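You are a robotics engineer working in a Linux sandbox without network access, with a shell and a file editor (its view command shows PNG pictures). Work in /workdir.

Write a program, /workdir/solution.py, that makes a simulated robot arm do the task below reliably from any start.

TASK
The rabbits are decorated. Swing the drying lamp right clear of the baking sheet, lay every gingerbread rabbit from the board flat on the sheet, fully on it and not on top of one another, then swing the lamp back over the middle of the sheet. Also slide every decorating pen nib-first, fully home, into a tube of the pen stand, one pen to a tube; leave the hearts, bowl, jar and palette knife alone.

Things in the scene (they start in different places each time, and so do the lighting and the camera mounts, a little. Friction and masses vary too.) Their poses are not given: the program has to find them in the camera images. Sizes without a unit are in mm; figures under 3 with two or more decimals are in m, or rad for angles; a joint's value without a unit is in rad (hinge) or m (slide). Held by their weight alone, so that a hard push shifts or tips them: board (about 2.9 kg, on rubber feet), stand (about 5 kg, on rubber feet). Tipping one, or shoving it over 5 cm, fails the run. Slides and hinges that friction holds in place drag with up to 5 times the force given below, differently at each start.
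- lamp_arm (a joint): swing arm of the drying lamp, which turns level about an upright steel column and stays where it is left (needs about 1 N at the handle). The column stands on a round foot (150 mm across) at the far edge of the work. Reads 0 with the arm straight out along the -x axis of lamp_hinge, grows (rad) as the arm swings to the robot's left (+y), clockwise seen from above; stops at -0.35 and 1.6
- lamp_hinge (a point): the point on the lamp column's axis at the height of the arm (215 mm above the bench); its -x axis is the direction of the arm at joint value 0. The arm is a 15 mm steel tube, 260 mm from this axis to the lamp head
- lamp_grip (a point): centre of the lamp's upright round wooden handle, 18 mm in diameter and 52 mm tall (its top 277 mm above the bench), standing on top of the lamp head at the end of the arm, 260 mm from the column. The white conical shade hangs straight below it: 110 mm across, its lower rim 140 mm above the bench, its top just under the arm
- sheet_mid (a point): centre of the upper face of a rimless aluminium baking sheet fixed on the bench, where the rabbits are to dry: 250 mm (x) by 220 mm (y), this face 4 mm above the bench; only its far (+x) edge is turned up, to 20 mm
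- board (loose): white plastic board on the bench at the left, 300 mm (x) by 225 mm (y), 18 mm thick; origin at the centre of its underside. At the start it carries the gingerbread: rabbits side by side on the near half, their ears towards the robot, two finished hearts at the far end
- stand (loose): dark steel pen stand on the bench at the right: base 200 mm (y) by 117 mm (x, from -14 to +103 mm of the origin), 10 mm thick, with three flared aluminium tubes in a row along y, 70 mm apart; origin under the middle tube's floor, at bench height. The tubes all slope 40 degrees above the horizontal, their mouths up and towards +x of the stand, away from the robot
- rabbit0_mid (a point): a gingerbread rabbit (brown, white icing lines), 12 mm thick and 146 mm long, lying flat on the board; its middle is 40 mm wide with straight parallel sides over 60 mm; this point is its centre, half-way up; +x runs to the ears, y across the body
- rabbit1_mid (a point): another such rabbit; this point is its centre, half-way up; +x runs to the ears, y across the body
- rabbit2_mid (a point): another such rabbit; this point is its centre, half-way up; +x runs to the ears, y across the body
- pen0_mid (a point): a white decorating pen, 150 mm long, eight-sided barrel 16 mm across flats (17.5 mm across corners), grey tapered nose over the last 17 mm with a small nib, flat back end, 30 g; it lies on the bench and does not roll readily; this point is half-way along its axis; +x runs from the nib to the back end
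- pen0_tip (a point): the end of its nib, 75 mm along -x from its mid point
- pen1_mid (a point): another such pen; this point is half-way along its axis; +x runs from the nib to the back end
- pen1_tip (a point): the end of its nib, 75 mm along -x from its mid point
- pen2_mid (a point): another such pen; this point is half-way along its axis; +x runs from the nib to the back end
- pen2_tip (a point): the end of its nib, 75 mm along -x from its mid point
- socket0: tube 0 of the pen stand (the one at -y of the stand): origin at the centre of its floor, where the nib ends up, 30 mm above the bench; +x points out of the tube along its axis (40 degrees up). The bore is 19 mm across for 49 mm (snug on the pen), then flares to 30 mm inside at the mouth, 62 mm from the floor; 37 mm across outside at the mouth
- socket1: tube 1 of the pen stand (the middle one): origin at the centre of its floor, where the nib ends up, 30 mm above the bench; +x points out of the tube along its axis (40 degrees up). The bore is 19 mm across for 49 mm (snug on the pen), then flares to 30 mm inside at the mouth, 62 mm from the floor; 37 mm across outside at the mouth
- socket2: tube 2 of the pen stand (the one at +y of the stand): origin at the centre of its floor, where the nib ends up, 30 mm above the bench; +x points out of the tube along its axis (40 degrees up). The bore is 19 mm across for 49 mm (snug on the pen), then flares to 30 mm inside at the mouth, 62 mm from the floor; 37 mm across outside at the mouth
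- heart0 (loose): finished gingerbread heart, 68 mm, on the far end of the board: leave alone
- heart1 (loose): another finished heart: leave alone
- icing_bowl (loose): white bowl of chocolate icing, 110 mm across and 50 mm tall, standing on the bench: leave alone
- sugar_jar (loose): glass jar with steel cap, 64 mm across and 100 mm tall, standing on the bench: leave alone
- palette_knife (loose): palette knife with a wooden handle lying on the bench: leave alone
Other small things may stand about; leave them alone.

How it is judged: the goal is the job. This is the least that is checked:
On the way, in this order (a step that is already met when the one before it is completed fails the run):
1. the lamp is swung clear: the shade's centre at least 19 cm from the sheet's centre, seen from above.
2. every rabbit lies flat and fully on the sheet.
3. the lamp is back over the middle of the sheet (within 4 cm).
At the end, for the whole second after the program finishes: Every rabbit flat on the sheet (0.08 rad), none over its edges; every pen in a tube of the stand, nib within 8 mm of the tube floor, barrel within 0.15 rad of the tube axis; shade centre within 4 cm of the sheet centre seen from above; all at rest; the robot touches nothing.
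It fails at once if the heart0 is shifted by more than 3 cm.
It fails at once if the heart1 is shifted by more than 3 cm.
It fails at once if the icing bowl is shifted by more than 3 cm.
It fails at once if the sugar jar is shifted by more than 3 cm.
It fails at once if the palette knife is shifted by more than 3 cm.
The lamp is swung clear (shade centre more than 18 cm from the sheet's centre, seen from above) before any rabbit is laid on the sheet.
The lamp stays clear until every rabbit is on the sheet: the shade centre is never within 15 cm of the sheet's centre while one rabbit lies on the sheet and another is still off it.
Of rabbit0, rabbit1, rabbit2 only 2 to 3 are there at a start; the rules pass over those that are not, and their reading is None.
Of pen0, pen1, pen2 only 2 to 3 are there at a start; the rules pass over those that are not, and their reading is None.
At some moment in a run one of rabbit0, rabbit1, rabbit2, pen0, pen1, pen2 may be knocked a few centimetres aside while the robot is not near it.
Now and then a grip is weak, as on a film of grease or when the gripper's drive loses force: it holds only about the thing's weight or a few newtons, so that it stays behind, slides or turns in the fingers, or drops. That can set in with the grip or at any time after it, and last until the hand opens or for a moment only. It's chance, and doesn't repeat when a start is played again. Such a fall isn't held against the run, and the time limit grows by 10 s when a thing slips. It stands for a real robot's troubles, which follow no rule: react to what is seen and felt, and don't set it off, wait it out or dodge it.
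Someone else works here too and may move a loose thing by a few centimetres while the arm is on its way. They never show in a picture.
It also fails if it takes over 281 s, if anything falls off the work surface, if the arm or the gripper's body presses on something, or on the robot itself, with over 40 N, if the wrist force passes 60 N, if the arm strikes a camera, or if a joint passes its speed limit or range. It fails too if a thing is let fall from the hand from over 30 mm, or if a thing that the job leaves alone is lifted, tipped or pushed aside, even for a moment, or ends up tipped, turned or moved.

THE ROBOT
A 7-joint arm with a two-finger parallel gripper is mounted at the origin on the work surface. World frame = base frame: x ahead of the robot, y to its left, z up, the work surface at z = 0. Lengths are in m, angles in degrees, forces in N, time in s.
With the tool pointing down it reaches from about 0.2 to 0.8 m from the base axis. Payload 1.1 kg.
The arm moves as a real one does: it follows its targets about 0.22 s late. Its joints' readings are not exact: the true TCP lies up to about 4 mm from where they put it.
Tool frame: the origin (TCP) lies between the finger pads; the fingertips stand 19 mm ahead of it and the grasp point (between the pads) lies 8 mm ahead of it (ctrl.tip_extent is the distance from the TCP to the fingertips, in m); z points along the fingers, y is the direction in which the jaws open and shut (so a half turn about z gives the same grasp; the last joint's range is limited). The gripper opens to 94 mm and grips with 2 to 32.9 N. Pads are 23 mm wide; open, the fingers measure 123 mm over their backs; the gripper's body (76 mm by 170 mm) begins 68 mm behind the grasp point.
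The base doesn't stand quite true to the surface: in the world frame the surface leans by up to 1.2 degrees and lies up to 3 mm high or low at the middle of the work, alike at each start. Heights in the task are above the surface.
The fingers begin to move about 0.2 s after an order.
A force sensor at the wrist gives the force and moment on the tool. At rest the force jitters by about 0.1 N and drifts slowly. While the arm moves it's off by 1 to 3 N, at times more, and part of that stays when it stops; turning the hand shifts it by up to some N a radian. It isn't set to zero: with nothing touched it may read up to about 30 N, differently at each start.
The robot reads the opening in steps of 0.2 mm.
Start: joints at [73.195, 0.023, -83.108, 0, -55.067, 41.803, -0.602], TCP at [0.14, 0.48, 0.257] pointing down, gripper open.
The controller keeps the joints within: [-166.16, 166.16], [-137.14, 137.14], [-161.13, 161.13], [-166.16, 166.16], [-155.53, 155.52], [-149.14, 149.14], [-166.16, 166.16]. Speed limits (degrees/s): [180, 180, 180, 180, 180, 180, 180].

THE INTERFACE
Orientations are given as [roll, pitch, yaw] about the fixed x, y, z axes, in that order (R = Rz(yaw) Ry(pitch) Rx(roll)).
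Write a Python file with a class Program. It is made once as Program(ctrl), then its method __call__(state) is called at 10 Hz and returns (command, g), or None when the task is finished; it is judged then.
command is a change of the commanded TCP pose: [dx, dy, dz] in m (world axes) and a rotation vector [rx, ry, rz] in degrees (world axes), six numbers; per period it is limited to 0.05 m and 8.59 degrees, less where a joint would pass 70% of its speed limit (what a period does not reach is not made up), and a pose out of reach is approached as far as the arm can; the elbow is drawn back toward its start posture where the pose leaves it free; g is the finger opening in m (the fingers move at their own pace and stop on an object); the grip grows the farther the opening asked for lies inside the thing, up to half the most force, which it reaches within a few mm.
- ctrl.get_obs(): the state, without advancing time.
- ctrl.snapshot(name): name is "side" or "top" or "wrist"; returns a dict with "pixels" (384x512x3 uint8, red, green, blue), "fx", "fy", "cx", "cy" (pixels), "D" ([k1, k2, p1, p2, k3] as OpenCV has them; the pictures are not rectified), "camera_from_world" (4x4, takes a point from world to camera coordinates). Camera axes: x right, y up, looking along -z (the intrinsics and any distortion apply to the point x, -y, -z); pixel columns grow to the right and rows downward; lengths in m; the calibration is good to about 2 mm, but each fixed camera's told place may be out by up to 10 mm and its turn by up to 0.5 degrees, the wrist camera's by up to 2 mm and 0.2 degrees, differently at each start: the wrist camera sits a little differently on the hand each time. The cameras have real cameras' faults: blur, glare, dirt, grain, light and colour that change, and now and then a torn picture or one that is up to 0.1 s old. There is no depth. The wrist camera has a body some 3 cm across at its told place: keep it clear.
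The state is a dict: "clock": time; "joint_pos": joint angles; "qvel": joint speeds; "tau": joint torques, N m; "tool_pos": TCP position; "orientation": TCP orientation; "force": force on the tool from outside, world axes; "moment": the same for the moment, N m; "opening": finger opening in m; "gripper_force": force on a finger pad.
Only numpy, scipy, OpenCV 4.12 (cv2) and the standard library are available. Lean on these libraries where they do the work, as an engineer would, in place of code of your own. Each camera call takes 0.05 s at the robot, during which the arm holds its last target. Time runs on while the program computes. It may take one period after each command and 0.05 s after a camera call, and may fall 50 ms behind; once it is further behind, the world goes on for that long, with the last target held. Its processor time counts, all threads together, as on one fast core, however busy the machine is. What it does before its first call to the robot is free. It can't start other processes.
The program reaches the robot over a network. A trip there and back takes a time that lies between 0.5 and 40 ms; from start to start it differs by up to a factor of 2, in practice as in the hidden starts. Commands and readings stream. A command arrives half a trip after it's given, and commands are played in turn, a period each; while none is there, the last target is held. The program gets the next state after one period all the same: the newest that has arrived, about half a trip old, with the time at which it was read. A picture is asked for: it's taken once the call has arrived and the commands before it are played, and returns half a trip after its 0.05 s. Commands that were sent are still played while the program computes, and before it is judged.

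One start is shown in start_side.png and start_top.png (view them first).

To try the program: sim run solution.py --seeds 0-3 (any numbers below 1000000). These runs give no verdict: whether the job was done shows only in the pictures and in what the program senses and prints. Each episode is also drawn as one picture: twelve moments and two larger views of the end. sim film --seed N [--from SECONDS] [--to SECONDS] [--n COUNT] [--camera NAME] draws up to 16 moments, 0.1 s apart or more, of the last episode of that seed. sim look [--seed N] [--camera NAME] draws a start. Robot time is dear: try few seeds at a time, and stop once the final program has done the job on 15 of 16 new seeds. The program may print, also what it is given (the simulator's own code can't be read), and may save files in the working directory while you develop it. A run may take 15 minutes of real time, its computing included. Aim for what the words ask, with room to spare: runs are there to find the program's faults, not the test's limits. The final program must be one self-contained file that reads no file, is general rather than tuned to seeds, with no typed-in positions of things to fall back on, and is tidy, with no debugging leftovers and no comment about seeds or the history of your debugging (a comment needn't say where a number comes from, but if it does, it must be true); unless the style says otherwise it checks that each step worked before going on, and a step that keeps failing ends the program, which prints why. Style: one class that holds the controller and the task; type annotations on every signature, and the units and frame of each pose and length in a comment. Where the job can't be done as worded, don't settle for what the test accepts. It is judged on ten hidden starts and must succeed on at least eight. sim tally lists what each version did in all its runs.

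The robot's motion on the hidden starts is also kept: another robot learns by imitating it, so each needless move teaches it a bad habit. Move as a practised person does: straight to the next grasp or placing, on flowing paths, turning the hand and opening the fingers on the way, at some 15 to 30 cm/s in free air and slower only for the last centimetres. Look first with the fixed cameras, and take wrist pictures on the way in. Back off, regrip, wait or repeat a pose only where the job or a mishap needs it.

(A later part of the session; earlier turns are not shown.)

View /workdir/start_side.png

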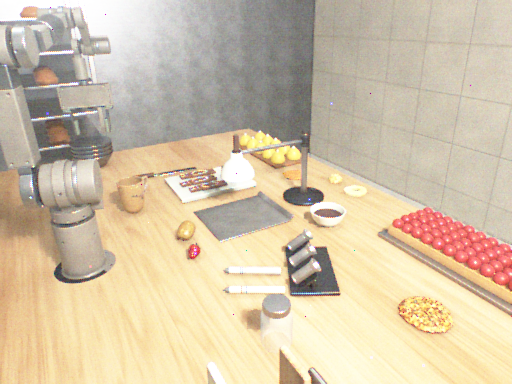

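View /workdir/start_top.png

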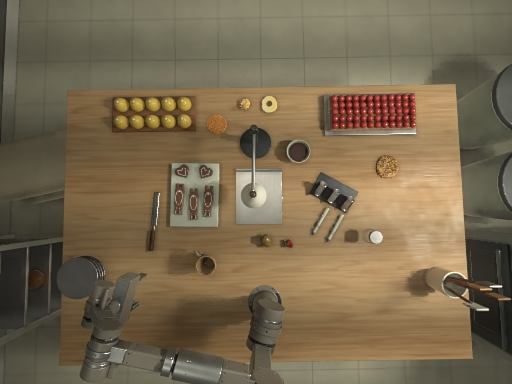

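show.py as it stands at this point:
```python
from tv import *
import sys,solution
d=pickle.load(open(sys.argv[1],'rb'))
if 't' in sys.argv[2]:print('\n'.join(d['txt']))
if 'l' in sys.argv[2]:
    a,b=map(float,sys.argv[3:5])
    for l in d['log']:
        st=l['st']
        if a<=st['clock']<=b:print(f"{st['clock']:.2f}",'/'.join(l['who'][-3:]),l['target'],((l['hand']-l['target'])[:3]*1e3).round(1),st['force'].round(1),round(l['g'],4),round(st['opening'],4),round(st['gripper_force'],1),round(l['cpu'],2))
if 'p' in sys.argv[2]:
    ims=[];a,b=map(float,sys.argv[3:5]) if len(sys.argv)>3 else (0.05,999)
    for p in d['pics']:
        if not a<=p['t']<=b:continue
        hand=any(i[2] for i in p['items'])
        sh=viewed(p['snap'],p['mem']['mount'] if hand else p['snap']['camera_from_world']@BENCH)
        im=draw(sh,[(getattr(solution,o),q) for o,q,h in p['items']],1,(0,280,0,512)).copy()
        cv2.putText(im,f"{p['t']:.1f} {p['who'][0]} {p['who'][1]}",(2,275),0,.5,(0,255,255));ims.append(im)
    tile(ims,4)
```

```bash
cd /workdir; python3 show.py d/r3297_21363.pkl l 3 16.2 | cut -c1-190
```

```bash
cd /workdir; python3 show.py d/r3297_21363.pkl l 33 35.2; python3 show.py d/r3297_21363.pkl l 38.8 44.5;  python3 show.py d/r3297_21363.pkl l 51 53.4; python3 show.py d/r3297_21363.pkl l 78.3 79.4
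```

```text
3.04 swing_lamp_clear/look/move [ 0.4245 -0.0623  0.37    0.2479  0.17  ] [-23.   38.7  -8.4] [ 2.  -2.3 -0. ] 0.05 0.05 0.0 0.0
3.14 swing_lamp_clear/look/settle [ 0.4245 -0.0623  0.37    0.2479  0.17  ] [-16.2  24.5  -5.7] [ 1.8 -1.   0.4] 0.05 0.05 0.0 0.0
3.24 swing_lamp_clear/look/settle [ 0.4245 -0.0623  0.37    0.2479  0.17  ] [-10.3  14.1  -3.1] [ 2.8 -1.9  0.1] 0.05 0.05 0.0 0.0
3.34 swing_lamp_clear/look/settle [ 0.4245 -0.0623  0.37    0.2479  0.17  ] [-5.   6.6 -1. ] [ 2.4 -1.9 -0.1] 0.05 0.05 0.0 0.0
3.44 swing_lamp_clear/look/settle [ 0.4245 -0.0623  0.37    0.2479  0.17  ] [-2.4  2.8 -0.2] [ 1.9 -1.1  0.4] 0.05 0.05 0.0 0.0
3.54 lower/lower/move [ 0.4264 -0.0617  0.3664  0.2479  0.1648] [-3.1  0.7  3.9] [ 2.2 -0.7  0.3] 0.05 0.05 0.0 0.11
3.72 lower/lower/move [ 0.43   -0.0604  0.3594  0.2479  0.1548] [-5.9 -1.3 11.3] [ 2.3 -1.1  0.3] 0.05 0.05 0.0 0.0
3.82 lower/lower/move [ 0.4368 -0.0582  0.3465  0.2479  0.1364] [-12.   -3.7  23.6] [ 2.7 -0.9  0.5] 0.05 0.05 0.0 0.0
3.92 lower/lower/move [ 0.4443 -0.0556  0.3322  0.2479  0.1158] [-17.9  -6.6  35.7] [ 2.6 -0.6  0.9] 0.05 0.05 0.0 0.0
4.02 lower/lower/move [ 0.4518 -0.0531  0.3178  0.2479  0.0953] [-21.5  -8.4  45.1] [ 2.7 -1.8  0.7] 0.05 0.05 0.0 0.0
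4.12 lower/lower/move [ 0.4593 -0.0505  0.3035  0.2479  0.0747] [-22.3  -9.7  50.8] [ 2.9 -1.6  0.8] 0.05 0.05 0.0 0.0
4.22 lower/lower/move [ 0.4668 -0.048   0.2891  0.2479  0.0542] [-23.4  -9.4  51.1] [ 4.  -1.2  0.4] 0.05 0.05 0.0 0.0
4.32 lower/lower/move [ 0.4743 -0.0454  0.2748  0.2479  0.0336] [-24.1  -8.8  50.3] [ 3.  -1.3  0.3] 0.05 0.05 0.0 0.0
4.42 lower/lower/move [ 0.4811 -0.0432  0.2619  0.2479  0.0152] [-23.5  -8.3  48.9] [ 2.7 -0.5  0.3] 0.05 0.05 0.0 0.0
4.52 lower/lower/move [ 0.4847 -0.0419  0.2549  0.2479  0.0052] [-19.9  -6.9  41.1] [ 2.2 -0.4 -0.3] 0.05 0.05 0.0 0.0
4.62 lower/lower/move [ 0.4866 -0.0413  0.2513  0.2479  0.    ] [-15.4  -4.9  29.3] [ 2.4 -1.1 -0.2] 0.05 0.05 0.0 0.0
4.72 swing_lamp/lower/lower [ 0.4866 -0.0413  0.2513  0.2479  0.    ] [-10.4  -2.4  15. ] [ 2.9 -0.4 -0.5] 0.05 0.05 0.0 0.0
4.82 swing_lamp/lower/lower [ 0.4866 -0.0413  0.2513  0.2479  0.    ] [-6.8 -0.8  5.2] [ 2.3 -0.7 -0.8] 0.05 0.05 0.0 0.0
4.92 swing_lamp/grip/wait [ 0.4866 -0.0413  0.2513  0.2479  0.    ] [-3.3  0.   1.7] [ 2.4 -0.9 -0.5] 0.015 0.05 0.0 0.0
5.02 swing_lamp/grip/wait [ 0.4866 -0.0413  0.2513  0.2479  0.    ] [-1.4  0.3  1.2] [ 2.6 -1.1 -0.2] 0.015 0.05 0.0 0.0
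5.12 swing_lamp/grip/wait [ 0.4866 -0.0413  0.2513  0.2479  0.    ] [-0.5  0.4  1.3] [ 2.6 -1.3  0.1] 0.015 0.05 0.0 0.0
5.22 swing_lamp/grip/wait [ 0.4866 -0.0413  0.2513  0.2479  0.    ] [-0.1  0.4  1.3] [ 2.3 -1.2 -0. ] 0.015 0.0418 0.0 0.0
5.32 swing_lamp/grip/wait [ 0.4866 -0.0413  0.2513  0.2479  0.    ] [0.1 0.4 1.2] [ 2.4 -1.2  0.1] 0.015 0.0231 0.0 0.0
5.42 swing_lamp/grip/wait [ 0.4866 -0.0413  0.2513  0.2479  0.    ] [0.2 0.1 1.1] [ 1.7 -0.5  0.7] 0.015 0.0177 16.5 0.0
5.52 swing_lamp/swing_lamp/move [ 0.4861 -0.0387  0.2513  0.2379  0.    ] [ 0.6 -2.4  1.1] [ 1.2 -0.   1.3] 0.015 0.0177 16.4 0.0
5.62 swing_lamp/swing_lamp/move [ 0.4847 -0.0311  0.2513  0.208   0.    ] [  2.1 -10.    1.1] [ 1.  -0.2  1.6] 0.015 0.0177 16.4 0.0
5.72 swing_lamp/swing_lamp/move [ 0.4824 -0.0184  0.2513  0.1582  0.    ] [  4.4 -22.7   1.1] [ 0.7 -3.8  1.7] 0.015 0.0177 16.5 0.0
5.82 swing_lamp/swing_lamp/move [ 0.4801 -0.0004  0.2513  0.0884  0.    ] [  6.4 -39.2   1.1] [-5.  -7.   3.1] 0.015 0.0177 16.5 0.0
5.92 swing_lamp/swing_lamp/move [0.4791 0.0212 0.2513 0.0049 0.    ] [  6.2 -55.5   1.1] [-9.2 -7.7  6. ] 0.015 0.0177 16.4 0.0
6.02 swing_lamp/swing_lamp/move [ 0.4799  0.043   0.2513 -0.0789  0.    ] [  3.3 -66.7   1.1] [-9.8 -8.7  5.1] 0.015 0.0177 16.4 0.0
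6.12 swing_lamp/swing_lamp/move [ 0.4825  0.0646  0.2513 -0.1629  0.    ] [ -1.7 -72.6   1.1] [-10.3  -8.7   6.7] 0.015 0.0177 16.4 0.0
6.22 swing_lamp/swing_lamp/move [ 0.487   0.0859  0.2513 -0.2468  0.    ] [ -7.8 -74.7   1.1] [-13.5  -6.5   6.2] 0.015 0.0177 16.4 0.0
6.32 swing_lamp/swing_lamp/move [ 0.4932  0.1068  0.2513 -0.3307  0.    ] [-14.1 -74.8   1.1] [-4.  -5.6 -0.3] 0.015 0.0177 16.4 0.0
6.42 swing_lamp/swing_lamp/move [ 0.5011  0.1271  0.2513 -0.4146  0.    ] [-20.4 -73.7   1.1] [-4.2 -4.6  4.7] 0.015 0.0177 16.4 0.0
6.52 swing_lamp/swing_lamp/move [ 0.5107  0.1466  0.2513 -0.4985  0.    ] [-26.6 -71.9   1.1] [-6.2 -5.3  5. ] 0.015 0.0177 16.4 0.0
6.62 swing_lamp/swing_lamp/move [ 0.5219  0.1653  0.2513 -0.5824  0.    ] [-32.5 -69.4   1.2] [-5.3 -3.6  6.1] 0.015 0.0177 16.4 0.0
6.72 swing_lamp/swing_lamp/move [ 0.5346  0.183   0.2513 -0.6663  0.    ] [-38.2 -66.5   1.2] [-5.9 -3.4  5.2] 0.015 0.0177 16.4 0.0
6.82 swing_lamp/swing_lamp/move [ 0.5488  0.1995  0.2513 -0.7502  0.    ] [-43.6 -63.    1.2] [-5.9 -3.7  5. ] 0.015 0.0177 16.4 0.0
6.92 swing_lamp/swing_lamp/move [ 0.5643  0.2148  0.2513 -0.8341  0.    ] [-48.7 -59.    1.3] [-4.4 -3.4  5.2] 0.015 0.0177 16.4 0.0
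7.02 swing_lamp/swing_lamp/move [ 0.581   0.2287  0.2513 -0.918   0.    ] [-53.4 -54.6   1.3] [-4.4 -3.4  4.9] 0.015 0.0177 16.4 0.0
7.12 swing_lamp/swing_lamp/move [ 0.5989  0.2412  0.2513 -1.0019  0.    ] [-57.7 -49.8   1.3] [-4.2 -1.7  3.1] 0.015 0.0177 16.4 0.0
7.22 swing_lamp/swing_lamp/move [ 0.6176  0.2521  0.2513 -1.0854  0.    ] [-61.4 -44.6   1.4] [-5.  -2.7  3. ] 0.015 0.0177 16.4 0.0
7.32 swing_lamp/swing_lamp/move [ 0.6339  0.26    0.2513 -1.1552  0.    ] [-61.4 -37.7   1.4] [-5.1 -3.1  3.6] 0.015 0.0177 16.4 0.0
7.42 swing_lamp/swing_lamp/move [ 0.6458  0.265   0.2513 -1.205   0.    ] [-56.  -29.4   1.4] [-4.3 -2.6  2.6] 0.015 0.0177 16.4 0.0
7.52 swing_lamp/swing_lamp/move [ 0.653   0.2679  0.2513 -1.2349  0.    ] [-45.3 -20.8   1.4] [-2.2 -3.4  2.7] 0.015 0.0177 16.4 0.0
7.62 swing_lamp/swing_lamp/move [ 0.6554  0.2688  0.2513 -1.2449  0.    ] [-31.3 -12.9   1.4] [-3.7 -2.8  4.8] 0.015 0.0177 16.4 0.0
7.72 swing_lamp/swing_lamp/settle [ 0.6554  0.2688  0.2513 -1.2449  0.    ] [-18.   -6.9   1.4] [-3.  -4.7  5.7] 0.015 0.0177 16.4 0.0
7.82 swing_lamp/swing_lamp/settle [ 0.6554  0.2688  0.2513 -1.2449  0.    ] [-9.  -3.2  1.5] [-2.9 -5.3  6.6] 0.015 0.0177 16.5 0.0
7.92 swing_lamp/swing_lamp/settle [ 0.6554  0.2688  0.2513 -1.2449  0.    ] [-4.2 -1.4  1.5] [-2.8 -5.1  6.1] 0.015 0.0177 16.5 0.0
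8.02 swing_lamp/swing_lamp/settle [ 0.6554  0.2688  0.2513 -1.2449  0.    ] [-2.2 -0.7  1.5] [-2.7 -5.5  5.3] 0.015 0.0177 16.5 0.0
8.12 swing_lamp/release/wait [ 0.6554  0.2688  0.2513 -1.2449  0.    ] [-1.4 -0.4  1.5] [-2.4 -6.   4.9] 0.05 0.0177 16.4 0.0
8.22 swing_lamp/release/wait [ 0.6554  0.2688  0.2513 -1.2449  0.    ] [-0.9 -0.3  1.5] [-2.5 -5.9  4.6] 0.05 0.0177 16.5 0.0
8.32 sight_rabbits/look/move [ 0.6554  0.2688  0.2545 -1.2449  0.    ] [-0.9 -0.2 -1.8] [-2.5 -6.   4.1] 0.05 0.0177 16.5 0.04
8.50 sight_rabbits/look/move [ 0.6554  0.2688  0.2642 -1.2449  0.    ] [  1.    0.7 -11.8] [ 1.  -2.  -0.1] 0.05 0.0414 0.0 0.0
8.60 sight_rabbits/look/move [ 0.6554  0.2688  0.28   -1.2449  0.    ] [  0.7   0.6 -27.7] [ 1.1 -2.  -0.2] 0.05 0.049 0.0 0.0
8.70 sight_rabbits/look/move [ 0.655   0.2688  0.2965 -1.2434  0.    ] [  0.4   0.2 -41.3] [ 1.2 -1.9 -0.5] 0.05 0.0498 0.0 0.0
8.80 sight_rabbits/look/move [ 0.6485  0.2688  0.3054 -1.2218  0.    ] [  6.9   0.  -41.6] [ 0.8 -1.9 -0.5] 0.05 0.05 0.0 0.0
8.90 sight_rabbits/look/move [ 0.635   0.2688  0.3063 -1.1766  0.    ] [ 20.9   0.1 -29.2] [ 1.9 -3.2 -0.7] 0.05 0.05 0.0 0.0
9.00 sight_rabbits/look/move [ 0.6161  0.2688  0.3063 -1.1139  0.    ] [ 39.1   1.  -16.5] [ 1.9 -2.6  0.7] 0.05 0.05 0.0 0.0
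9.10 sight_rabbits/look/move [ 0.5942  0.2687  0.3047 -1.0376  0.    ] [57.4  2.3 -8.5] [ 3.2 -1.5 -0.1] 0.056 0.05 0.0 0.0
9.20 sight_rabbits/look/move [ 0.5735  0.2683  0.2991 -0.9573  0.    ] [66.6  2.5  4.2] [ 2.  -2.   0.6] 0.056 0.05 0.0 0.0
9.30 sight_rabbits/look/move [ 0.5547  0.2677  0.2893 -0.8752  0.    ] [69.6  3.3 17. ] [ 1.4 -3.1  1.2] 0.056 0.05 0.0 0.0
9.40 sight_rabbits/look/move [ 0.5384  0.2668  0.2757 -0.7937  0.    ] [66.9  4.3 30.4] [ 1.  -2.1  0.9] 0.056 0.0545 0.0 0.0
9.50 sight_rabbits/look/move [ 0.524   0.2657  0.2597 -0.7136  0.    ] [61.9  5.3 42.7] [ 2.3 -3.4  1.7] 0.056 0.0559 0.0 0.0
9.60 sight_rabbits/look/move [ 0.5096  0.2646  0.2436 -0.6336  0.    ] [57.6  5.9 51.1] [ 1.5 -2.4  1.2] 0.056 0.0559 0.0 0.0
9.70 sight_rabbits/look/move [ 0.4953  0.2635  0.2276 -0.5536  0.    ] [54.9  6.3 55.6] [ 1.7 -2.5  0.3] 0.056 0.0561 0.0 0.0
9.80 sight_rabbits/look/move [ 0.481   0.2624  0.2115 -0.4736  0.    ] [53.7  6.4 57.4] [ 1.1 -1.4  0.8] 0.056 0.0561 0.0 0.0
9.90 sight_rabbits/look/move [ 0.4666  0.2613  0.1954 -0.3937  0.    ] [53.1  6.5 57.9] [ 2.2 -2.6  1. ] 0.056 0.0561 0.0 0.0
10.00 sight_rabbits/look/move [ 0.4523  0.2602  0.1793 -0.3137  0.    ] [52.9  6.5 58.1] [ 1.8 -2.1 -1. ] 0.056 0.0561 0.0 0.0
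10.10 sight_rabbits/look/move [ 0.4382  0.2592  0.1634 -0.2349  0.    ] [52.7  6.5 58. ] [ 2.2 -1.2 -0. ] 0.056 0.0561 0.0 0.0
10.20 sight_rabbits/look/move [ 0.4266  0.2583  0.1504 -0.17    0.    ] [49.9  6.4 55. ] [ 1.7 -1.3  0.6] 0.056 0.0561 0.0 0.0
10.30 sight_rabbits/look/move [ 0.4184  0.2577  0.1412 -0.1245  0.    ] [43.8  6.  48.1] [ 1.6 -2.8  1. ] 0.056 0.0561 0.0 0.0
10.40 sight_rabbits/look/move [ 0.4145  0.2574  0.1368 -0.1027  0.    ] [33.9  5.2 37.1] [ 2.1 -1.  -0.7] 0.056 0.0561 0.0 0.0
10.50 sight_rabbits/look/move [ 0.4116  0.2571  0.1336 -0.0864  0.    ] [24.7  4.5 27. ] [ 0.7 -1.6  0.6] 0.056 0.0561 0.0 0.0
10.60 sight_rabbits/look/settle [ 0.4116  0.2571  0.1336 -0.0864  0.    ] [15.5  3.7 16.9] [ 2.  -2.1 -0.2] 0.056 0.0561 0.0 0.0
10.70 sight_rabbits/look/settle [ 0.4116  0.2571  0.1336 -0.0864  0.    ] [ 9.4  3.1 10. ] [ 2.6 -1.5 -0.3] 0.056 0.0561 0.0 0.0
10.80 sight_rabbits/look/settle [ 0.4116  0.2571  0.1336 -0.0864  0.    ] [4.7 2.1 5.2] [ 1.8 -1.3 -0.1] 0.056 0.0561 0.0 0.0
10.90 sight_rabbits/look/settle [ 0.4116  0.2571  0.1336 -0.0864  0.    ] [2.3 1.4 2.9] [ 2.1 -1.7 -0.2] 0.056 0.0561 0.0 0.0
11.00 lower/lower/move [ 0.4131  0.2569  0.1309 -0.0869  0.    ] [-0.1  1.3  4.5] [ 2.7 -1.5 -0.1] 0.0548 0.0561 0.0 0.15
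11.18 lower/lower/move [ 0.4175  0.2561  0.1231 -0.0885  0.    ] [-5.4  1.8 11.7] [ 2.5 -1.2  0. ] 0.0548 0.0561 0.0 0.0
11.28 lower/lower/move [ 0.425   0.2548  0.11   -0.0913  0.    ] [-12.8   3.1  24.4] [ 2.3 -1.5 -0.1] 0.0548 0.0561 0.0 0.0
11.38 lower/lower/move [ 0.4337  0.2532  0.0909 -0.0944  0.    ] [-21.    4.9  43. ] [ 2.2 -1.4  0.9] 0.0548 0.0551 0.0 0.0
11.48 lower/lower/move [ 0.4386  0.2523  0.0698 -0.0962  0.    ] [-22.7   7.4  58.5] [ 1.2 -1.   0.3] 0.0548 0.0549 0.0 0.0
11.58 lower/lower/move [ 0.4392  0.2522  0.0542 -0.0964  0.    ] [-16.8   6.8  61.4] [ 1.9 -0.9  1.1] 0.0548 0.0547 0.0 0.0
11.68 lower/lower/move [ 0.4392  0.2522  0.0446 -0.0964  0.    ] [-9.8  4.7 53.2] [ 2.7 -1.4  0.2] 0.0548 0.0547 0.0 0.0
11.78 lower/lower/move [ 0.4392  0.2522  0.0405 -0.0964  0.    ] [-5.   2.9 38.4] [ 1.6 -1.5 -0.7] 0.0548 0.0547 0.0 0.0
11.88 lower/lower/move [ 0.4392  0.2522  0.0378 -0.0964  0.    ] [-2.7  1.6 25.1] [ 3.8 -1.3  0.1] 0.0548 0.0547 0.0 0.0
11.98 lower/lower/move [ 0.4392  0.2522  0.035  -0.0964  0.    ] [-1.6  0.8 16.7] [ 2.6 -0.9 -0.8] 0.0548 0.0547 0.0 0.0
12.08 lower/lower/move [ 0.4392  0.2522  0.0322 -0.0964  0.    ] [-0.8  0.7 13. ] [ 2.2 -1.4 -0.1] 0.0548 0.0547 0.0 0.0
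12.18 lower/lower/move [ 0.4392  0.2522  0.0301 -0.0964  0.    ] [-0.   0.6 11. ] [ 2.  -1.8  0.3] 0.0548 0.0547 0.0 0.0
12.28 pick/lower/lower [ 0.4392  0.2522  0.0301 -0.0964  0.    ] [0.4 0.5 7.8] [ 2.  -1.4  0.6] 0.0548 0.0547 0.0 0.0
12.38 pick/lower/lower [ 0.4392  0.2522  0.0301 -0.0964  0.    ] [0.4 0.4 4.8] [ 2.2 -1.2  0. ] 0.0548 0.0547 0.0 0.0
12.48 pick/grip/wait [ 0.4392  0.2522  0.0301 -0.0964  0.    ] [0.2 0.3 2.6] [ 2.3 -1.5 -0. ] 0.028 0.0547 0.0 0.0
12.58 pick/grip/wait [ 0.4392  0.2522  0.0301 -0.0964  0.    ] [0.2 0.3 1.6] [ 2.3 -1.4 -0.2] 0.028 0.0547 0.0 0.0
12.68 pick/grip/wait [ 0.4392  0.2522  0.0301 -0.0964  0.    ] [0.2 0.3 1.4] [ 1.8 -1.8  2.4] 0.028 0.0547 1.2 0.0
12.78 pick/grip/wait [ 0.4392  0.2522  0.0301 -0.0964  0.    ] [0.7 0.7 1.4] [ 2.3 -1.1  0.4] 0.028 0.0464 0.2 0.0
12.88 pick/grip/wait [ 0.4392  0.2522  0.0301 -0.0964  0.    ] [0.7 0.7 1.4] [ 2.3 -1.2  0.4] 0.028 0.0398 16.5 0.0
12.98 lower/lower/move [ 0.4392  0.2522  0.0332 -0.0964  0.    ] [ 0.7  0.7 -1.8] [ 1.9 -1.4  3.4] 0.028 0.0398 16.6 0.0
13.08 lower/lower/move [ 0.4392  0.2522  0.0428 -0.0964  0.    ] [  0.7   0.7 -11.3] [ 1.4 -1.6  6.4] 0.028 0.0398 16.7 0.0
13.18 lower/lower/move [ 0.4398  0.248   0.0562 -0.0947  0.    ] [  0.2   4.9 -24.7] [ 1.4 -1.7  6.5] 0.028 0.0398 16.7 0.0
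13.28 lower/lower/move [ 0.4415  0.2347  0.0616 -0.0893  0.    ] [ -1.5  18.1 -30.2] [ 3.6 -0.6  3.8] 0.028 0.0398 16.6 0.0
13.38 lower/lower/move [ 0.4439  0.2153  0.0613 -0.0813  0.    ] [ -8.4  34.2 -27. ] [ 2.  -1.8 -0.2] 0.028 0.0398 16.4 0.0
13.48 lower/lower/move [ 0.4471  0.1902  0.0608 -0.071   0.    ] [-10.9  54.6 -16.5] [ 2.9 -1.  -0.5] 0.028 0.0398 16.4 0.0
13.58 lower/lower/move [ 0.4506  0.1629  0.0603 -0.0598  0.    ] [-9.2 73.1 -5. ] [ 1.3 -1.2 -2. ] 0.028 0.0398 16.4 0.0
13.68 lower/lower/move [ 0.4541  0.1356  0.0597 -0.0486  0.    ] [-6.4 85.5  3.2] [ 2.7 -1.   0.2] 0.028 0.0398 16.4 0.0
13.78 lower/lower/move [ 0.4575  0.1083  0.0592 -0.0374  0.    ] [-7.  90.7  5. ] [ 2.1 -2.2  1.3] 0.028 0.0398 16.4 0.0
13.88 lower/lower/move [ 0.461   0.081   0.0586 -0.0263  0.    ] [-7.3 92.7  5.3] [ 1.7 -2.6 -0.1] 0.028 0.0398 16.4 0.0
13.98 lower/lower/move [ 0.4645  0.0537  0.058  -0.0151  0.    ] [-7.2 93.3  5.5] [ 1.1 -0.7  0.1] 0.028 0.0398 16.4 0.0
14.08 lower/lower/move [ 0.468   0.0264  0.0575 -0.0039  0.    ] [-7.1 93.3  5.6] [ 0.3 -1.   0.4] 0.028 0.0398 16.4 0.0
14.18 lower/lower/move [ 0.4714 -0.0007  0.0569  0.0072  0.    ] [-7.  92.8  5.7] [ 2.2 -1.1 -0.6] 0.028 0.0398 16.4 0.0
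14.28 lower/lower/move [ 0.4744 -0.024   0.0563  0.0168  0.    ] [-6.5 88.4  5.7] [ 3.  -0.5 -0.2] 0.028 0.0398 16.4 0.0
14.38 lower/lower/move [ 0.4763 -0.0395  0.0503  0.0232  0.    ] [-5.4 76.2 11.3] [ 2.5 -0.7  0.7] 0.028 0.0398 16.4 0.0
14.48 lower/lower/move [ 0.477  -0.0448  0.0367  0.0253  0.    ] [-4.7 54.6 24.5] [ 2.9 -1.2 -1.1] 0.028 0.0398 16.4 0.0
14.58 lower/lower/move [ 0.477  -0.0448  0.0258  0.0253  0.    ] [-5.2 31.6 33.1] [ 2.7 -2.5  0.1] 0.028 0.0398 16.4 0.0
14.68 lower/lower/move [ 0.477  -0.0448  0.0211  0.0253  0.    ] [-3.5 14.5 32.3] [ 1.9 -2.2 -0.1] 0.028 0.0398 16.4 0.0
14.78 lower/lower/move [ 0.477  -0.0448  0.0183  0.0253  0.    ] [-0.2  4.9 27.1] [ 2.4 -2.  -0.4] 0.028 0.0398 16.4 0.0
14.88 lower/lower/move [ 0.477  -0.0448  0.0161  0.0253  0.    ] [ 2.9  1.4 21. ] [ 2.2 -1.7  0.2] 0.028 0.0398 16.4 0.0
14.98 lay_rabbit/lower/lower [ 0.477  -0.0448  0.0161  0.0253  0.    ] [ 2.3  0.5 12.9] [ 2.5 -1.3 -0.5] 0.028 0.0398 16.4 0.0
15.08 lay_rabbit/lower/lower [ 0.477  -0.0448  0.0161  0.0253  0.    ] [1.1 0.4 7. ] [ 2.1 -1.8 -0.3] 0.028 0.0398 16.4 0.0
15.18 lay_rabbit/release/wait [ 0.477  -0.0448  0.0161  0.0253  0.    ] [0.6 0.4 3.7] [ 2.6 -1.1 -0. ] 0.054 0.0398 16.4 0.0
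15.28 lay_rabbit/release/wait [ 0.477  -0.0448  0.0161  0.0253  0.    ] [0.5 0.4 2.2] [ 2.2 -1.4 -0.3] 0.054 0.0398 16.4 0.0
15.38 sight_rabbits/look/move [ 0.477  -0.0448  0.0193  0.0253  0.    ] [ 0.5  0.4 -1.6] [ 2.6 -1.3 -0.2] 0.054 0.0398 16.4 0.06
15.57 sight_rabbits/look/move [ 0.477  -0.0448  0.0288  0.0253  0.    ] [  0.4   0.3 -11.5] [ 2.5 -1.4  0.2] 0.054 0.0529 0.0 0.0
15.67 sight_rabbits/look/move [ 0.4768 -0.0438  0.0444  0.0256  0.    ] [  0.6  -0.7 -27.1] [ 2.6 -1.4  0.2] 0.054 0.0539 0.0 0.0
15.77 sight_rabbits/look/move [ 0.4753 -0.0343  0.0569  0.0281  0.    ] [  1.6 -10.1 -39.5] [ 2.9 -1.4 -0.8] 0.054 0.0541 0.0 0.0
15.87 sight_rabbits/look/move [ 0.4725 -0.0171  0.0619  0.0326  0.    ] [ -0.1 -26.9 -39.8] [ 2.1 -1.5 -1.2] 0.054 0.0541 0.0 0.0
15.97 sight_rabbits/look/move [0.4689 0.0049 0.0666 0.0383 0.    ] [  3.8 -48.8 -31.5] [ 2.9 -3.2 -0.7] 0.054 0.0541 0.0 0.0
16.07 sight_rabbits/look/move [0.4646 0.0312 0.0722 0.0452 0.    ] [  9.9 -68.6 -23.1] [ 1.2 -2.3 -1. ] 0.056 0.0541 0.0 0.0
16.17 sight_rabbits/look/move [0.4602 0.0578 0.0779 0.0522 0.    ] [ 13.4 -80.3 -19.4] [ 2.3 -2.1 -0.4] 0.056 0.0541 0.0 0.0
```

```text
33.02 lower/lower/move [ 0.414  -0.1932  0.0122 -0.833   0.    ] [ 0.1 -0.  12.2] [ 1.3 -2.   0.4] 0.032 0.032 0.0 0.0
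33.12 pick/lower/lower [ 0.414  -0.1932  0.0122 -0.833   0.    ] [0.4 0.  8.4] [ 1.5 -1.8  0.6] 0.032 0.032 0.0 0.0
33.22 pick/lower/lower [ 0.414  -0.1932  0.0122 -0.833   0.    ] [0.4 0.1 5.2] [ 1.4 -1.9 -0.2] 0.032 0.032 0.0 0.0
33.32 pick/grip/wait [ 0.414  -0.1932  0.0122 -0.833   0.    ] [0.2 0.3 2.8] [ 1.7 -2.4  0.6] 0.004 0.032 0.0 0.0
33.42 pick/grip/wait [ 0.414  -0.1932  0.0122 -0.833   0.    ] [0.2 0.3 1.7] [ 1.9 -2.1  0.3] 0.004 0.032 0.0 0.0
33.52 pick/grip/wait [ 0.414  -0.1932  0.0122 -0.833   0.    ] [0.2 0.3 1.3] [ 1.8 -2.   0.4] 0.004 0.032 0.0 0.0
33.62 pick/grip/wait [ 0.414  -0.1932  0.0122 -0.833   0.    ] [0.3 0.3 1.1] [ 1.8 -1.9  0.2] 0.004 0.0237 0.0 0.0
33.72 pick/grip/wait [ 0.414  -0.1932  0.0122 -0.833   0.    ] [0.3 0.3 1. ] [ 1.6 -1.8  1.1] 0.004 0.0159 16.4 0.0
33.82 stow_pen/carry_pen/move [ 0.414  -0.1932  0.0155 -0.833   0.    ] [ 0.3  0.3 -2.3] [ 1.5 -1.6  1. ] 0.004 0.0159 16.4 0.0
33.92 stow_pen/carry_pen/move [ 0.414  -0.1932  0.0254 -0.833   0.0002] [  0.3   0.3 -12.2] [ 1.8 -1.8 -0.1] 0.004 0.0161 1.7 0.0
34.02 stow_pen/carry_pen/move [ 0.4155 -0.1941  0.0413 -0.831   0.0071] [ -1.2   1.2 -28. ] [ 1.7 -1.9  0.1] 0.004 0.0161 1.5 0.0
34.12 stow_pen/carry_pen/move [ 0.42   -0.1968  0.0572 -0.825   0.0279] [ -6.4   4.2 -43.7] [ 2.6 -2.3 -0.3] 0.004 0.0161 1.5 0.0
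34.22 stow_pen/carry_pen/move [ 0.4273 -0.2013  0.0701 -0.8151  0.0622] [-17.4  10.4 -51.4] [ 1.8 -1.7 -0.8] 0.004 0.0159 1.5 0.0
34.32 lower/lower/move [ 0.4265 -0.2008  0.0673 -0.8162  0.0583] [-13.9   8.5 -34.6] [ 2.5 -2.1 -0.9] 0.004 0.0072 0.0 0.05
34.50 put_back/release/wait [ 0.4265 -0.2008  0.0673 -0.8162  0.0583] [-3.4 -0.  -6.5] [ 1.8 -1.5  1. ] 0.032 0.004 0.0 0.0
34.60 put_back/release/wait [ 0.4265 -0.2008  0.0673 -0.8162  0.0583] [-0.8 -0.8 -0.5] [ 2.  -1.7  0.6] 0.032 0.004 0.0 0.0
34.70 sight_pens/look/move [ 0.4265 -0.2008  0.0703 -0.8162  0.0583] [-0.6 -0.1 -2.9] [ 1.9 -1.9  0.1] 0.032 0.004 0.0 0.0
34.80 sight_pens/look/move [ 0.4265 -0.2008  0.0793 -0.8162  0.0583] [ -0.4   0.3 -11.9] [ 1.6 -1.8  0.2] 0.032 0.0123 0.0 0.0
34.90 sight_pens/look/move [ 0.4264 -0.2007  0.0941 -0.8163  0.0591] [ -0.7   0.6 -26.5] [ 2.  -1.7  0. ] 0.032 0.0281 0.0 0.0
35.00 sight_pens/look/move [ 0.4252 -0.1997  0.1106 -0.8172  0.0672] [  0.6  -0.3 -39.4] [ 2.  -1.5 -0.4] 0.032 0.0316 0.0 0.0
35.10 sight_pens/look/move [ 0.4226 -0.1977  0.1265 -0.8192  0.0841] [  3.5  -2.4 -47.3] [ 1.7 -1.9  0.2] 0.032 0.032 0.0 0.0
35.20 sight_pens/look/move [ 0.4189 -0.1947  0.145  -0.8222  0.109 ] [  7.4  -5.5 -53.4] [ 1.6 -2.2 -0.7] 0.032 0.032 0.0 0.0
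38.88 stow_pen/carry_pen/move [ 0.3718 -0.2429  0.0255 -0.4549  0.0002] [  0.2   0.3 -12.3] [ 2.1 -1.8  1.3] 0.004 0.0159 13.2 0.0
38.98 stow_pen/carry_pen/move [ 0.3733 -0.2439  0.0414 -0.4567  0.0072] [ -1.3   1.3 -28.2] [ 1.9 -1.7  1.2] 0.004 0.0159 13.0 0.0
39.08 stow_pen/carry_pen/move [ 0.3777 -0.247   0.0574 -0.462   0.0281] [ -6.4   4.8 -43.9] [ 2.5 -2.2 -0.2] 0.004 0.0159 13.0 0.0
39.18 stow_pen/carry_pen/move [ 0.385  -0.252   0.0702 -0.4709  0.0625] [-17.   12.  -51.5] [ 2.  -2.  -0.5] 0.004 0.0159 13.0 0.0
39.28 stow_pen/carry_pen/move [ 0.3942 -0.2583  0.0794 -0.482   0.106 ] [-23.3  16.9 -46.6] [ 2.7 -1.5 -1. ] 0.004 0.0159 13.0 0.05
39.47 stow_pen/carry_pen/move [ 0.406  -0.2664  0.0884 -0.4962  0.1613] [-24.1  17.1 -27.5] [ 2.2 -1.1 -0.1] 0.004 0.0159 13.0 0.0
39.57 stow_pen/carry_pen/move [ 0.421  -0.2767  0.1    -0.5145  0.2323] [-35.8  25.1 -31. ] [ 2.3 -1.5 -0.1] 0.004 0.0159 13.0 0.0
39.67 stow_pen/carry_pen/move [ 0.4368 -0.2876  0.1121 -0.5336  0.3067] [-45.5  31.9 -35.6] [ 1.1 -0.8 -1.2] 0.004 0.0159 13.0 0.0
39.77 stow_pen/carry_pen/move [ 0.4526 -0.2984  0.1242 -0.5527  0.3811] [-48.5  33.9 -36.9] [ 1.  -1.6 -0.4] 0.004 0.0159 13.0 0.0
39.87 stow_pen/carry_pen/move [ 0.4684 -0.3093  0.1363 -0.5718  0.4555] [-48.6  33.9 -36. ] [ 1.3 -1.8 -0.5] 0.004 0.0159 13.0 0.0
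39.97 stow_pen/carry_pen/move [ 0.4841 -0.3201  0.1485 -0.5909  0.53  ] [-49.9  34.7 -36.5] [ 1.3 -1.6  0. ] 0.004 0.0159 13.0 0.0
40.07 stow_pen/carry_pen/move [ 0.5    -0.331   0.1605 -0.61    0.6043] [-50.8  34.9 -36.7] [ 1.5 -1.3 -0.6] 0.004 0.0159 13.0 0.0
40.17 stow_pen/carry_pen/move [ 0.5168 -0.3428  0.1665 -0.6259  0.6664] [-52.4  35.5 -30.7] [ 1.5 -2.9 -0. ] 0.004 0.0159 13.0 0.0
40.27 stow_pen/carry_pen/move [ 0.5322 -0.3538  0.1611 -0.6333  0.6953] [-53.8  33.3 -13.1] [ 1.4 -0.6 -0. ] 0.004 0.0159 13.0 0.0
40.37 stow_pen/carry_pen/move [ 0.5426 -0.3614  0.1508 -0.6341  0.6981] [-49.1  28.8   8.6] [ 0.4 -1.5 -0.6] 0.004 0.0159 13.0 0.0
40.47 stow_pen/carry_pen/move [ 0.5486 -0.3659  0.1442 -0.6341  0.6981] [-39.2  21.4  25.2] [ 1.9 -1.9  1.7] 0.004 0.0159 13.0 0.0
40.57 stow_pen/carry_pen/move [ 0.5506 -0.3673  0.142  -0.6341  0.6981] [-29.5  14.5  22.8] [-0.  -2.1  0.5] 0.004 0.0159 13.0 0.0
40.67 stow_pen/insert/move [ 0.5503 -0.3664  0.1412 -0.6341  0.6981] [-18.7   6.2  16.4] [ 1.7 -2.3  0.8] 0.004 0.0159 13.0 0.04
40.84 stow_pen/insert/move [ 0.5499 -0.3654  0.1405 -0.6341  0.6981] [-6.5 -2.1  8. ] [ 2.2 -1.2  1.2] 0.004 0.0159 13.0 0.0
40.94 stow_pens/stow_pen/insert [ 0.5468 -0.3632  0.1373 -0.6341  0.6981] [ 0.1 -4.7  8.3] [ 2.4 -1.5  0.7] 0.004 0.0159 13.0 0.0
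41.04 stow_pens/stow_pen/insert [ 0.5437 -0.3609  0.1341 -0.6341  0.6981] [ 4.9 -5.9  9.9] [ 1.5 -1.7  0.3] 0.004 0.0159 13.0 0.0
41.14 stow_pens/stow_pen/insert [ 0.5407 -0.3586  0.1309 -0.6341  0.6981] [ 9.6 -7.6 13.6] [ 1.9 -1.7  1. ] 0.004 0.0159 13.0 0.0
41.24 stow_pens/stow_pen/insert [ 0.5376 -0.3563  0.1277 -0.6341  0.6981] [13.  -9.  15.3] [ 2.4 -2.   1.9] 0.004 0.0159 13.0 0.0
41.34 stow_pens/stow_pen/insert [ 0.5345 -0.3541  0.1244 -0.6341  0.6981] [11.9 -8.1 11.1] [ 1.8 -2.7  1. ] 0.004 0.0159 13.0 0.0
41.44 stow_pens/stow_pen/insert [ 0.5314 -0.3518  0.1212 -0.6341  0.6981] [11.1 -7.5 10. ] [ 1.2 -2.5  0.4] 0.004 0.0159 13.0 0.0
41.54 stow_pens/stow_pen/insert [ 0.5283 -0.3495  0.118  -0.6341  0.6981] [11.1 -7.5 10.9] [ 1.6 -1.1  0.5] 0.004 0.0159 13.0 0.0
41.64 stow_pens/stow_pen/insert [ 0.5252 -0.3473  0.1148 -0.6341  0.6981] [11.1 -7.5 11.6] [ 1.7 -1.9  0.7] 0.004 0.0159 13.0 0.0
41.74 stow_pens/stow_pen/insert [ 0.5221 -0.345   0.1116 -0.6341  0.6981] [11.  -7.5 11.9] [ 1.5 -2.1  0.3] 0.004 0.0159 13.0 0.0
41.84 stow_pens/stow_pen/insert [ 0.5191 -0.3427  0.1084 -0.6341  0.6981] [11.  -7.5 12. ] [ 1.8 -2.4  0.5] 0.004 0.0159 13.0 0.0
41.94 stow_pens/stow_pen/insert [ 0.516  -0.3405  0.1052 -0.6341  0.6981] [10.9 -7.4 12. ] [ 2.  -1.6  0.8] 0.004 0.0159 13.0 0.0
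42.04 stow_pens/stow_pen/insert [ 0.5129 -0.3382  0.1019 -0.6341  0.6981] [10.9 -7.4 12. ] [ 1.8 -2.   1. ] 0.004 0.0159 13.0 0.0
42.14 stow_pens/stow_pen/insert [ 0.5098 -0.3359  0.0987 -0.6341  0.6981] [10.8 -7.5 12. ] [ 2.2 -1.5  0.5] 0.004 0.0159 13.0 0.0
42.24 stow_pens/stow_pen/insert [ 0.5067 -0.3336  0.0955 -0.6341  0.6981] [10.7 -7.4 11.8] [ 1.8 -1.5  0.4] 0.004 0.0159 13.0 0.0
42.34 stow_pens/stow_pen/insert [ 0.5042 -0.3318  0.0929 -0.6341  0.6981] [10.  -6.9 11.1] [ 1.5 -1.7  0.5] 0.004 0.0159 13.0 0.0
42.44 stow_pens/stow_pen/insert [ 0.5028 -0.3307  0.0914 -0.6341  0.6981] [ 8.4 -5.7  9.4] [ 2.1 -1.9  0.4] 0.004 0.0159 13.0 0.0
42.54 stow_pens/stow_pen/insert [ 0.5019 -0.3301  0.0905 -0.6341  0.6981] [ 6.2 -4.1  7.2] [ 1.7 -2.1  0.9] 0.004 0.0159 13.0 0.0
42.64 stow_pens/stow_pen/insert [ 0.5011 -0.3295  0.0897 -0.6341  0.6981] [ 4.4 -2.8  5.3] [ 1.5 -1.6  0.9] 0.004 0.0159 13.0 0.0
42.74 stow_pens/stow_pen/insert [ 0.5004 -0.329   0.0889 -0.6341  0.6981] [ 3.2 -2.   4.1] [ 2.  -1.7  0.4] 0.004 0.0159 13.0 0.0
42.84 stow_pens/stow_pen/insert [ 0.4997 -0.3285  0.0882 -0.6341  0.6981] [ 2.7 -1.6  3.5] [ 1.9 -2.1  0.2] 0.004 0.0159 13.0 0.0
42.94 stow_pens/stow_pen/insert [ 0.4989 -0.3279  0.0874 -0.6341  0.6981] [ 2.9 -1.7  4. ] [ 2.4 -2.2  1.5] 0.004 0.0159 13.0 0.0
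43.04 stow_pens/stow_pen/insert [ 0.4982 -0.3274  0.0866 -0.6341  0.6981] [ 3.  -1.8  4.1] [ 2.3 -2.6  1.2] 0.004 0.0159 13.0 0.0
43.14 stow_pens/stow_pen/insert [ 0.4974 -0.3268  0.0859 -0.6341  0.6981] [ 2.9 -1.6  3.8] [ 2.7 -2.3  1.6] 0.004 0.0159 13.0 0.0
43.24 stow_pens/stow_pen/insert [ 0.4967 -0.3263  0.0851 -0.6341  0.6981] [ 3.3 -1.9  4.3] [ 3.2 -3.2  2.6] 0.004 0.0159 16.5 0.0
43.34 stow_pens/stow_pen/insert [ 0.496  -0.3257  0.0843 -0.6341  0.6981] [ 4.  -2.3  5.2] [ 3.5 -3.8  3.4] 0.004 0.0159 16.5 0.0
43.44 stow_pens/stow_pen/insert [ 0.4952 -0.3252  0.0835 -0.6341  0.6981] [ 4.6 -2.7  6. ] [ 4.4 -4.9  4.5] 0.004 0.0159 16.5 0.0
43.54 stow_pens/stow_pen/insert [ 0.5    -0.3287  0.0886 -0.6341  0.6981] [-0.4  1.   1.1] [ 5.7 -6.2  5.4] 0.004 0.0159 16.5 0.0
43.64 stow_pen/release/wait [ 0.5    -0.3287  0.0886 -0.6341  0.6981] [-0.5  1.1  1.1] [ 6.3 -7.4  5.4] 0.032 0.0159 16.5 0.0
43.74 stow_pen/release/wait [ 0.5    -0.3287  0.0886 -0.6341  0.6981] [-0.5  1.1  1.1] [ 6.2 -7.2  5.1] 0.032 0.0159 16.5 0.0
43.84 stow_pens/stow_pen/wait [ 0.5    -0.3287  0.0886 -0.6341  0.6981] [-0.5  1.1  1.2] [ 6.2 -7.1  4.4] 0.032 0.0159 16.5 0.0
43.94 sight_pens/look/move [ 0.4982 -0.3274  0.0912 -0.6341  0.6981] [-0.9  0.6 -3.4] [ 1.6 -2.   0.9] 0.032 0.0241 0.0 0.05
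44.12 sight_pens/look/move [ 0.4929 -0.3235  0.0992 -0.6341  0.6981] [  5.7  -3.6 -11. ] [ 2.  -1.6  0.8] 0.032 0.0318 0.0 0.0
44.23 sight_pens/look/move [ 0.4833 -0.3177  0.1116 -0.6368  0.6922] [ 15.6  -9.4 -22.7] [ 1.8 -1.8  1. ] 0.032 0.032 0.0 0.0
44.33 sight_pens/look/move [ 0.4713 -0.3136  0.1229 -0.6471  0.67  ] [ 25.5 -12.3 -33.7] [ 1.8 -1.5 -0.2] 0.032 0.032 0.0 0.0
44.42 sight_pens/look/move [ 0.4582 -0.3118  0.1315 -0.6644  0.6327] [ 36.4 -12.9 -31.9] [ 3.3 -1.8  1.3] 0.032 0.032 0.0 0.0
51.07 stow_pens/stow_pen/insert [ 0.4887 -0.4057  0.1181 -0.6323  0.6981] [11.  -7.8 11. ] [ 1.9 -1.7  1.2] 0.004 0.0159 16.4 0.0
51.17 stow_pens/stow_pen/insert [ 0.4856 -0.4034  0.1149 -0.6323  0.6981] [11.  -7.8 11.7] [ 1.2 -1.6  0.9] 0.004 0.0159 16.4 0.0
51.27 stow_pens/stow_pen/insert [ 0.4825 -0.4012  0.1117 -0.6323  0.6981] [10.9 -7.7 12. ] [ 2.  -1.5  0.3] 0.004 0.0159 16.4 0.0
51.37 stow_pens/stow_pen/insert [ 0.4794 -0.3989  0.1085 -0.6323  0.6981] [10.9 -7.7 12.1] [ 1.9 -2.1  0.8] 0.004 0.0159 16.4 0.0
51.47 stow_pens/stow_pen/insert [ 0.4763 -0.3966  0.1052 -0.6323  0.6981] [10.9 -7.7 12.1] [ 2.5 -1.6  0.5] 0.004 0.0159 16.4 0.0
51.57 stow_pens/stow_pen/insert [ 0.4732 -0.3944  0.102  -0.6323  0.6981] [10.9 -7.7 12.1] [ 1.9 -2.1  0.4] 0.004 0.0159 16.5 0.0
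51.67 stow_pens/stow_pen/insert [ 0.4702 -0.3922  0.0988 -0.6323  0.6981] [11.3 -8.3 13. ] [ 2.  -3.9 -1.1] 0.004 0.0159 16.5 0.0
51.77 stow_pens/stow_pen/insert [ 0.4671 -0.3899  0.0955 -0.6323  0.6981] [10.7 -7.9 12.3] [ 2.8 -4.  -0.5] 0.004 0.0159 16.5 0.0
51.87 stow_pens/stow_pen/insert [ 0.4646 -0.3882  0.0929 -0.6323  0.6981] [ 9.9 -7.3 11.3] [ 2.4 -4.6 -0. ] 0.004 0.0159 16.5 0.0
51.97 stow_pens/stow_pen/insert [ 0.4631 -0.3872  0.0913 -0.6323  0.6981] [ 8.3 -6.   9.7] [ 2.6 -6.  -0.7] 0.004 0.0159 16.5 0.0
52.07 stow_pens/stow_pen/insert [ 0.4622 -0.3867  0.0903 -0.6323  0.6981] [ 6.2 -4.3  7.6] [ 2.  -5.8 -1.4] 0.004 0.0159 16.5 0.0
52.17 stow_pens/stow_pen/insert [ 0.4615 -0.3863  0.0894 -0.6323  0.6981] [ 4.4 -2.9  5.7] [ 2.4 -6.4 -1.1] 0.004 0.0159 16.5 0.0
52.27 stow_pens/stow_pen/insert [ 0.4607 -0.3859  0.0886 -0.6323  0.6981] [ 3.3 -1.9  4.6] [ 2.4 -6.8 -1.4] 0.004 0.0159 16.5 0.0
52.37 stow_pens/stow_pen/insert [ 0.46   -0.3855  0.0877 -0.6323  0.6981] [ 2.7 -1.3  4. ] [ 1.9 -6.8 -1.6] 0.004 0.0159 16.5 0.0
52.47 stow_pens/stow_pen/insert [ 0.4592 -0.3851  0.0868 -0.6323  0.6981] [ 3.1 -1.6  4.6] [ 3.7 -7.1 -0.4] 0.004 0.0159 16.5 0.0
52.57 stow_pens/stow_pen/insert [ 0.4585 -0.3846  0.086  -0.6323  0.6981] [ 3.6 -2.   5.5] [ 4.8 -6.7  0.5] 0.004 0.0159 16.5 0.0
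52.67 stow_pens/stow_pen/insert [ 0.4578 -0.3842  0.0851 -0.6323  0.6981] [ 4.2 -2.5  6.4] [ 5.8 -6.7  1.2] 0.004 0.0159 16.5 0.0
52.77 stow_pens/stow_pen/insert [ 0.4626 -0.3878  0.09   -0.6323  0.6981] [-0.7  1.1  1.5] [ 6.8 -6.9  2. ] 0.004 0.0159 16.5 0.0
52.87 stow_pen/release/wait [ 0.4626 -0.3878  0.09   -0.6323  0.6981] [-0.9  1.1  1.5] [ 7.4 -7.   2.5] 0.032 0.0159 16.4 0.0
52.97 stow_pen/release/wait [ 0.4626 -0.3878  0.09   -0.6323  0.6981] [-0.9  1.1  1.5] [ 7.2 -6.7  2.3] 0.032 0.0159 16.4 0.0
53.07 stow_pens/stow_pen/wait [ 0.4626 -0.3878  0.09   -0.6323  0.6981] [-0.9  1.1  1.5] [ 6.3 -7.   1.1] 0.032 0.0159 16.5 0.0
53.17 search_pens/look/move [ 0.4609 -0.3865  0.0926 -0.6323  0.6981] [ 0.   1.4 -2.3] [ 1.5 -1.6  1.3] 0.032 0.0241 0.0 0.06
53.35 search_pens/look/move [ 0.4557 -0.3827  0.1003 -0.6323  0.6981] [ 5.9 -4.1 -9.4] [ 2.1 -1.4  1.2] 0.032 0.0318 0.0 0.0
78.31 lower/lower/move [ 0.4957 -0.3298  0.0927 -0.6174  0.0228] [ 7.4 -5.1 86. ] [ 2.3 -2.   0.7] 0.032 0.032 0.0 0.0
78.41 lower/lower/move [ 0.4946 -0.329   0.0684 -0.6175  0.0039] [ 6.7 -4.4 86.6] [ 0.1 -2.  -0.5] 0.032 0.032 0.0 0.0
78.51 lower/lower/move [ 0.4944 -0.3288  0.0502 -0.6175  0.    ] [ 5.1 -2.8 79.1] [ 0.4 -2.1 -0.3] 0.032 0.032 0.0 0.0
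78.61 lower/lower/move [ 0.4944 -0.3288  0.0387 -0.6175  0.    ] [ 3.1 -1.7 64.7] [ 1.1 -0.8  0.5] 0.032 0.032 0.0 0.0
78.71 pick/lower/lower [ 0.4944 -0.3288  0.0807 -0.6175  0.    ] [ 2.4 -1.3 -0.5] [ 5.1 -2.3 23.2] 0.032 0.032 8.7 0.0
78.81 pick/release/wait [ 0.4944 -0.3288  0.0807 -0.6175  0.    ] [  7.3  -4.1 -11.3] [ 5.5 -1.5  2.4] 0.032 0.032 1.6 0.0
78.91 pick/release/wait [ 0.4944 -0.3288  0.0807 -0.6175  0.    ] [  7.4  -3.3 -19.8] [11.1 -4.5  5.5] 0.032 0.032 4.8 0.0
79.01 sight_pens/look/move [ 0.4944 -0.3288  0.0837 -0.6175  0.    ] [  7.1  -3.1 -21.5] [ 16.8  -7.8 -12.1] 0.032 0.032 7.3 0.0
79.11 sight_pens/look/move [ 0.4944 -0.3288  0.0926 -0.6175  0.    ] [  5.4  -1.9 -28.1] [ 15.9  -6.5 -12.5] 0.032 0.032 7.2 0.0
79.21 sight_pens/look/move [ 0.4943 -0.3288  0.1073 -0.6175  0.001 ] [  3.9  -0.9 -40.1] [ 15.2  -5.9 -13.1] 0.032 0.032 7.1 0.0
79.31 sight_pens/look/move [ 0.4937 -0.3283  0.1236 -0.6175  0.0124] [  4.4  -1.2 -52.6] [ 16.   -5.9 -14. ] 0.032 0.0322 7.6 0.0
```

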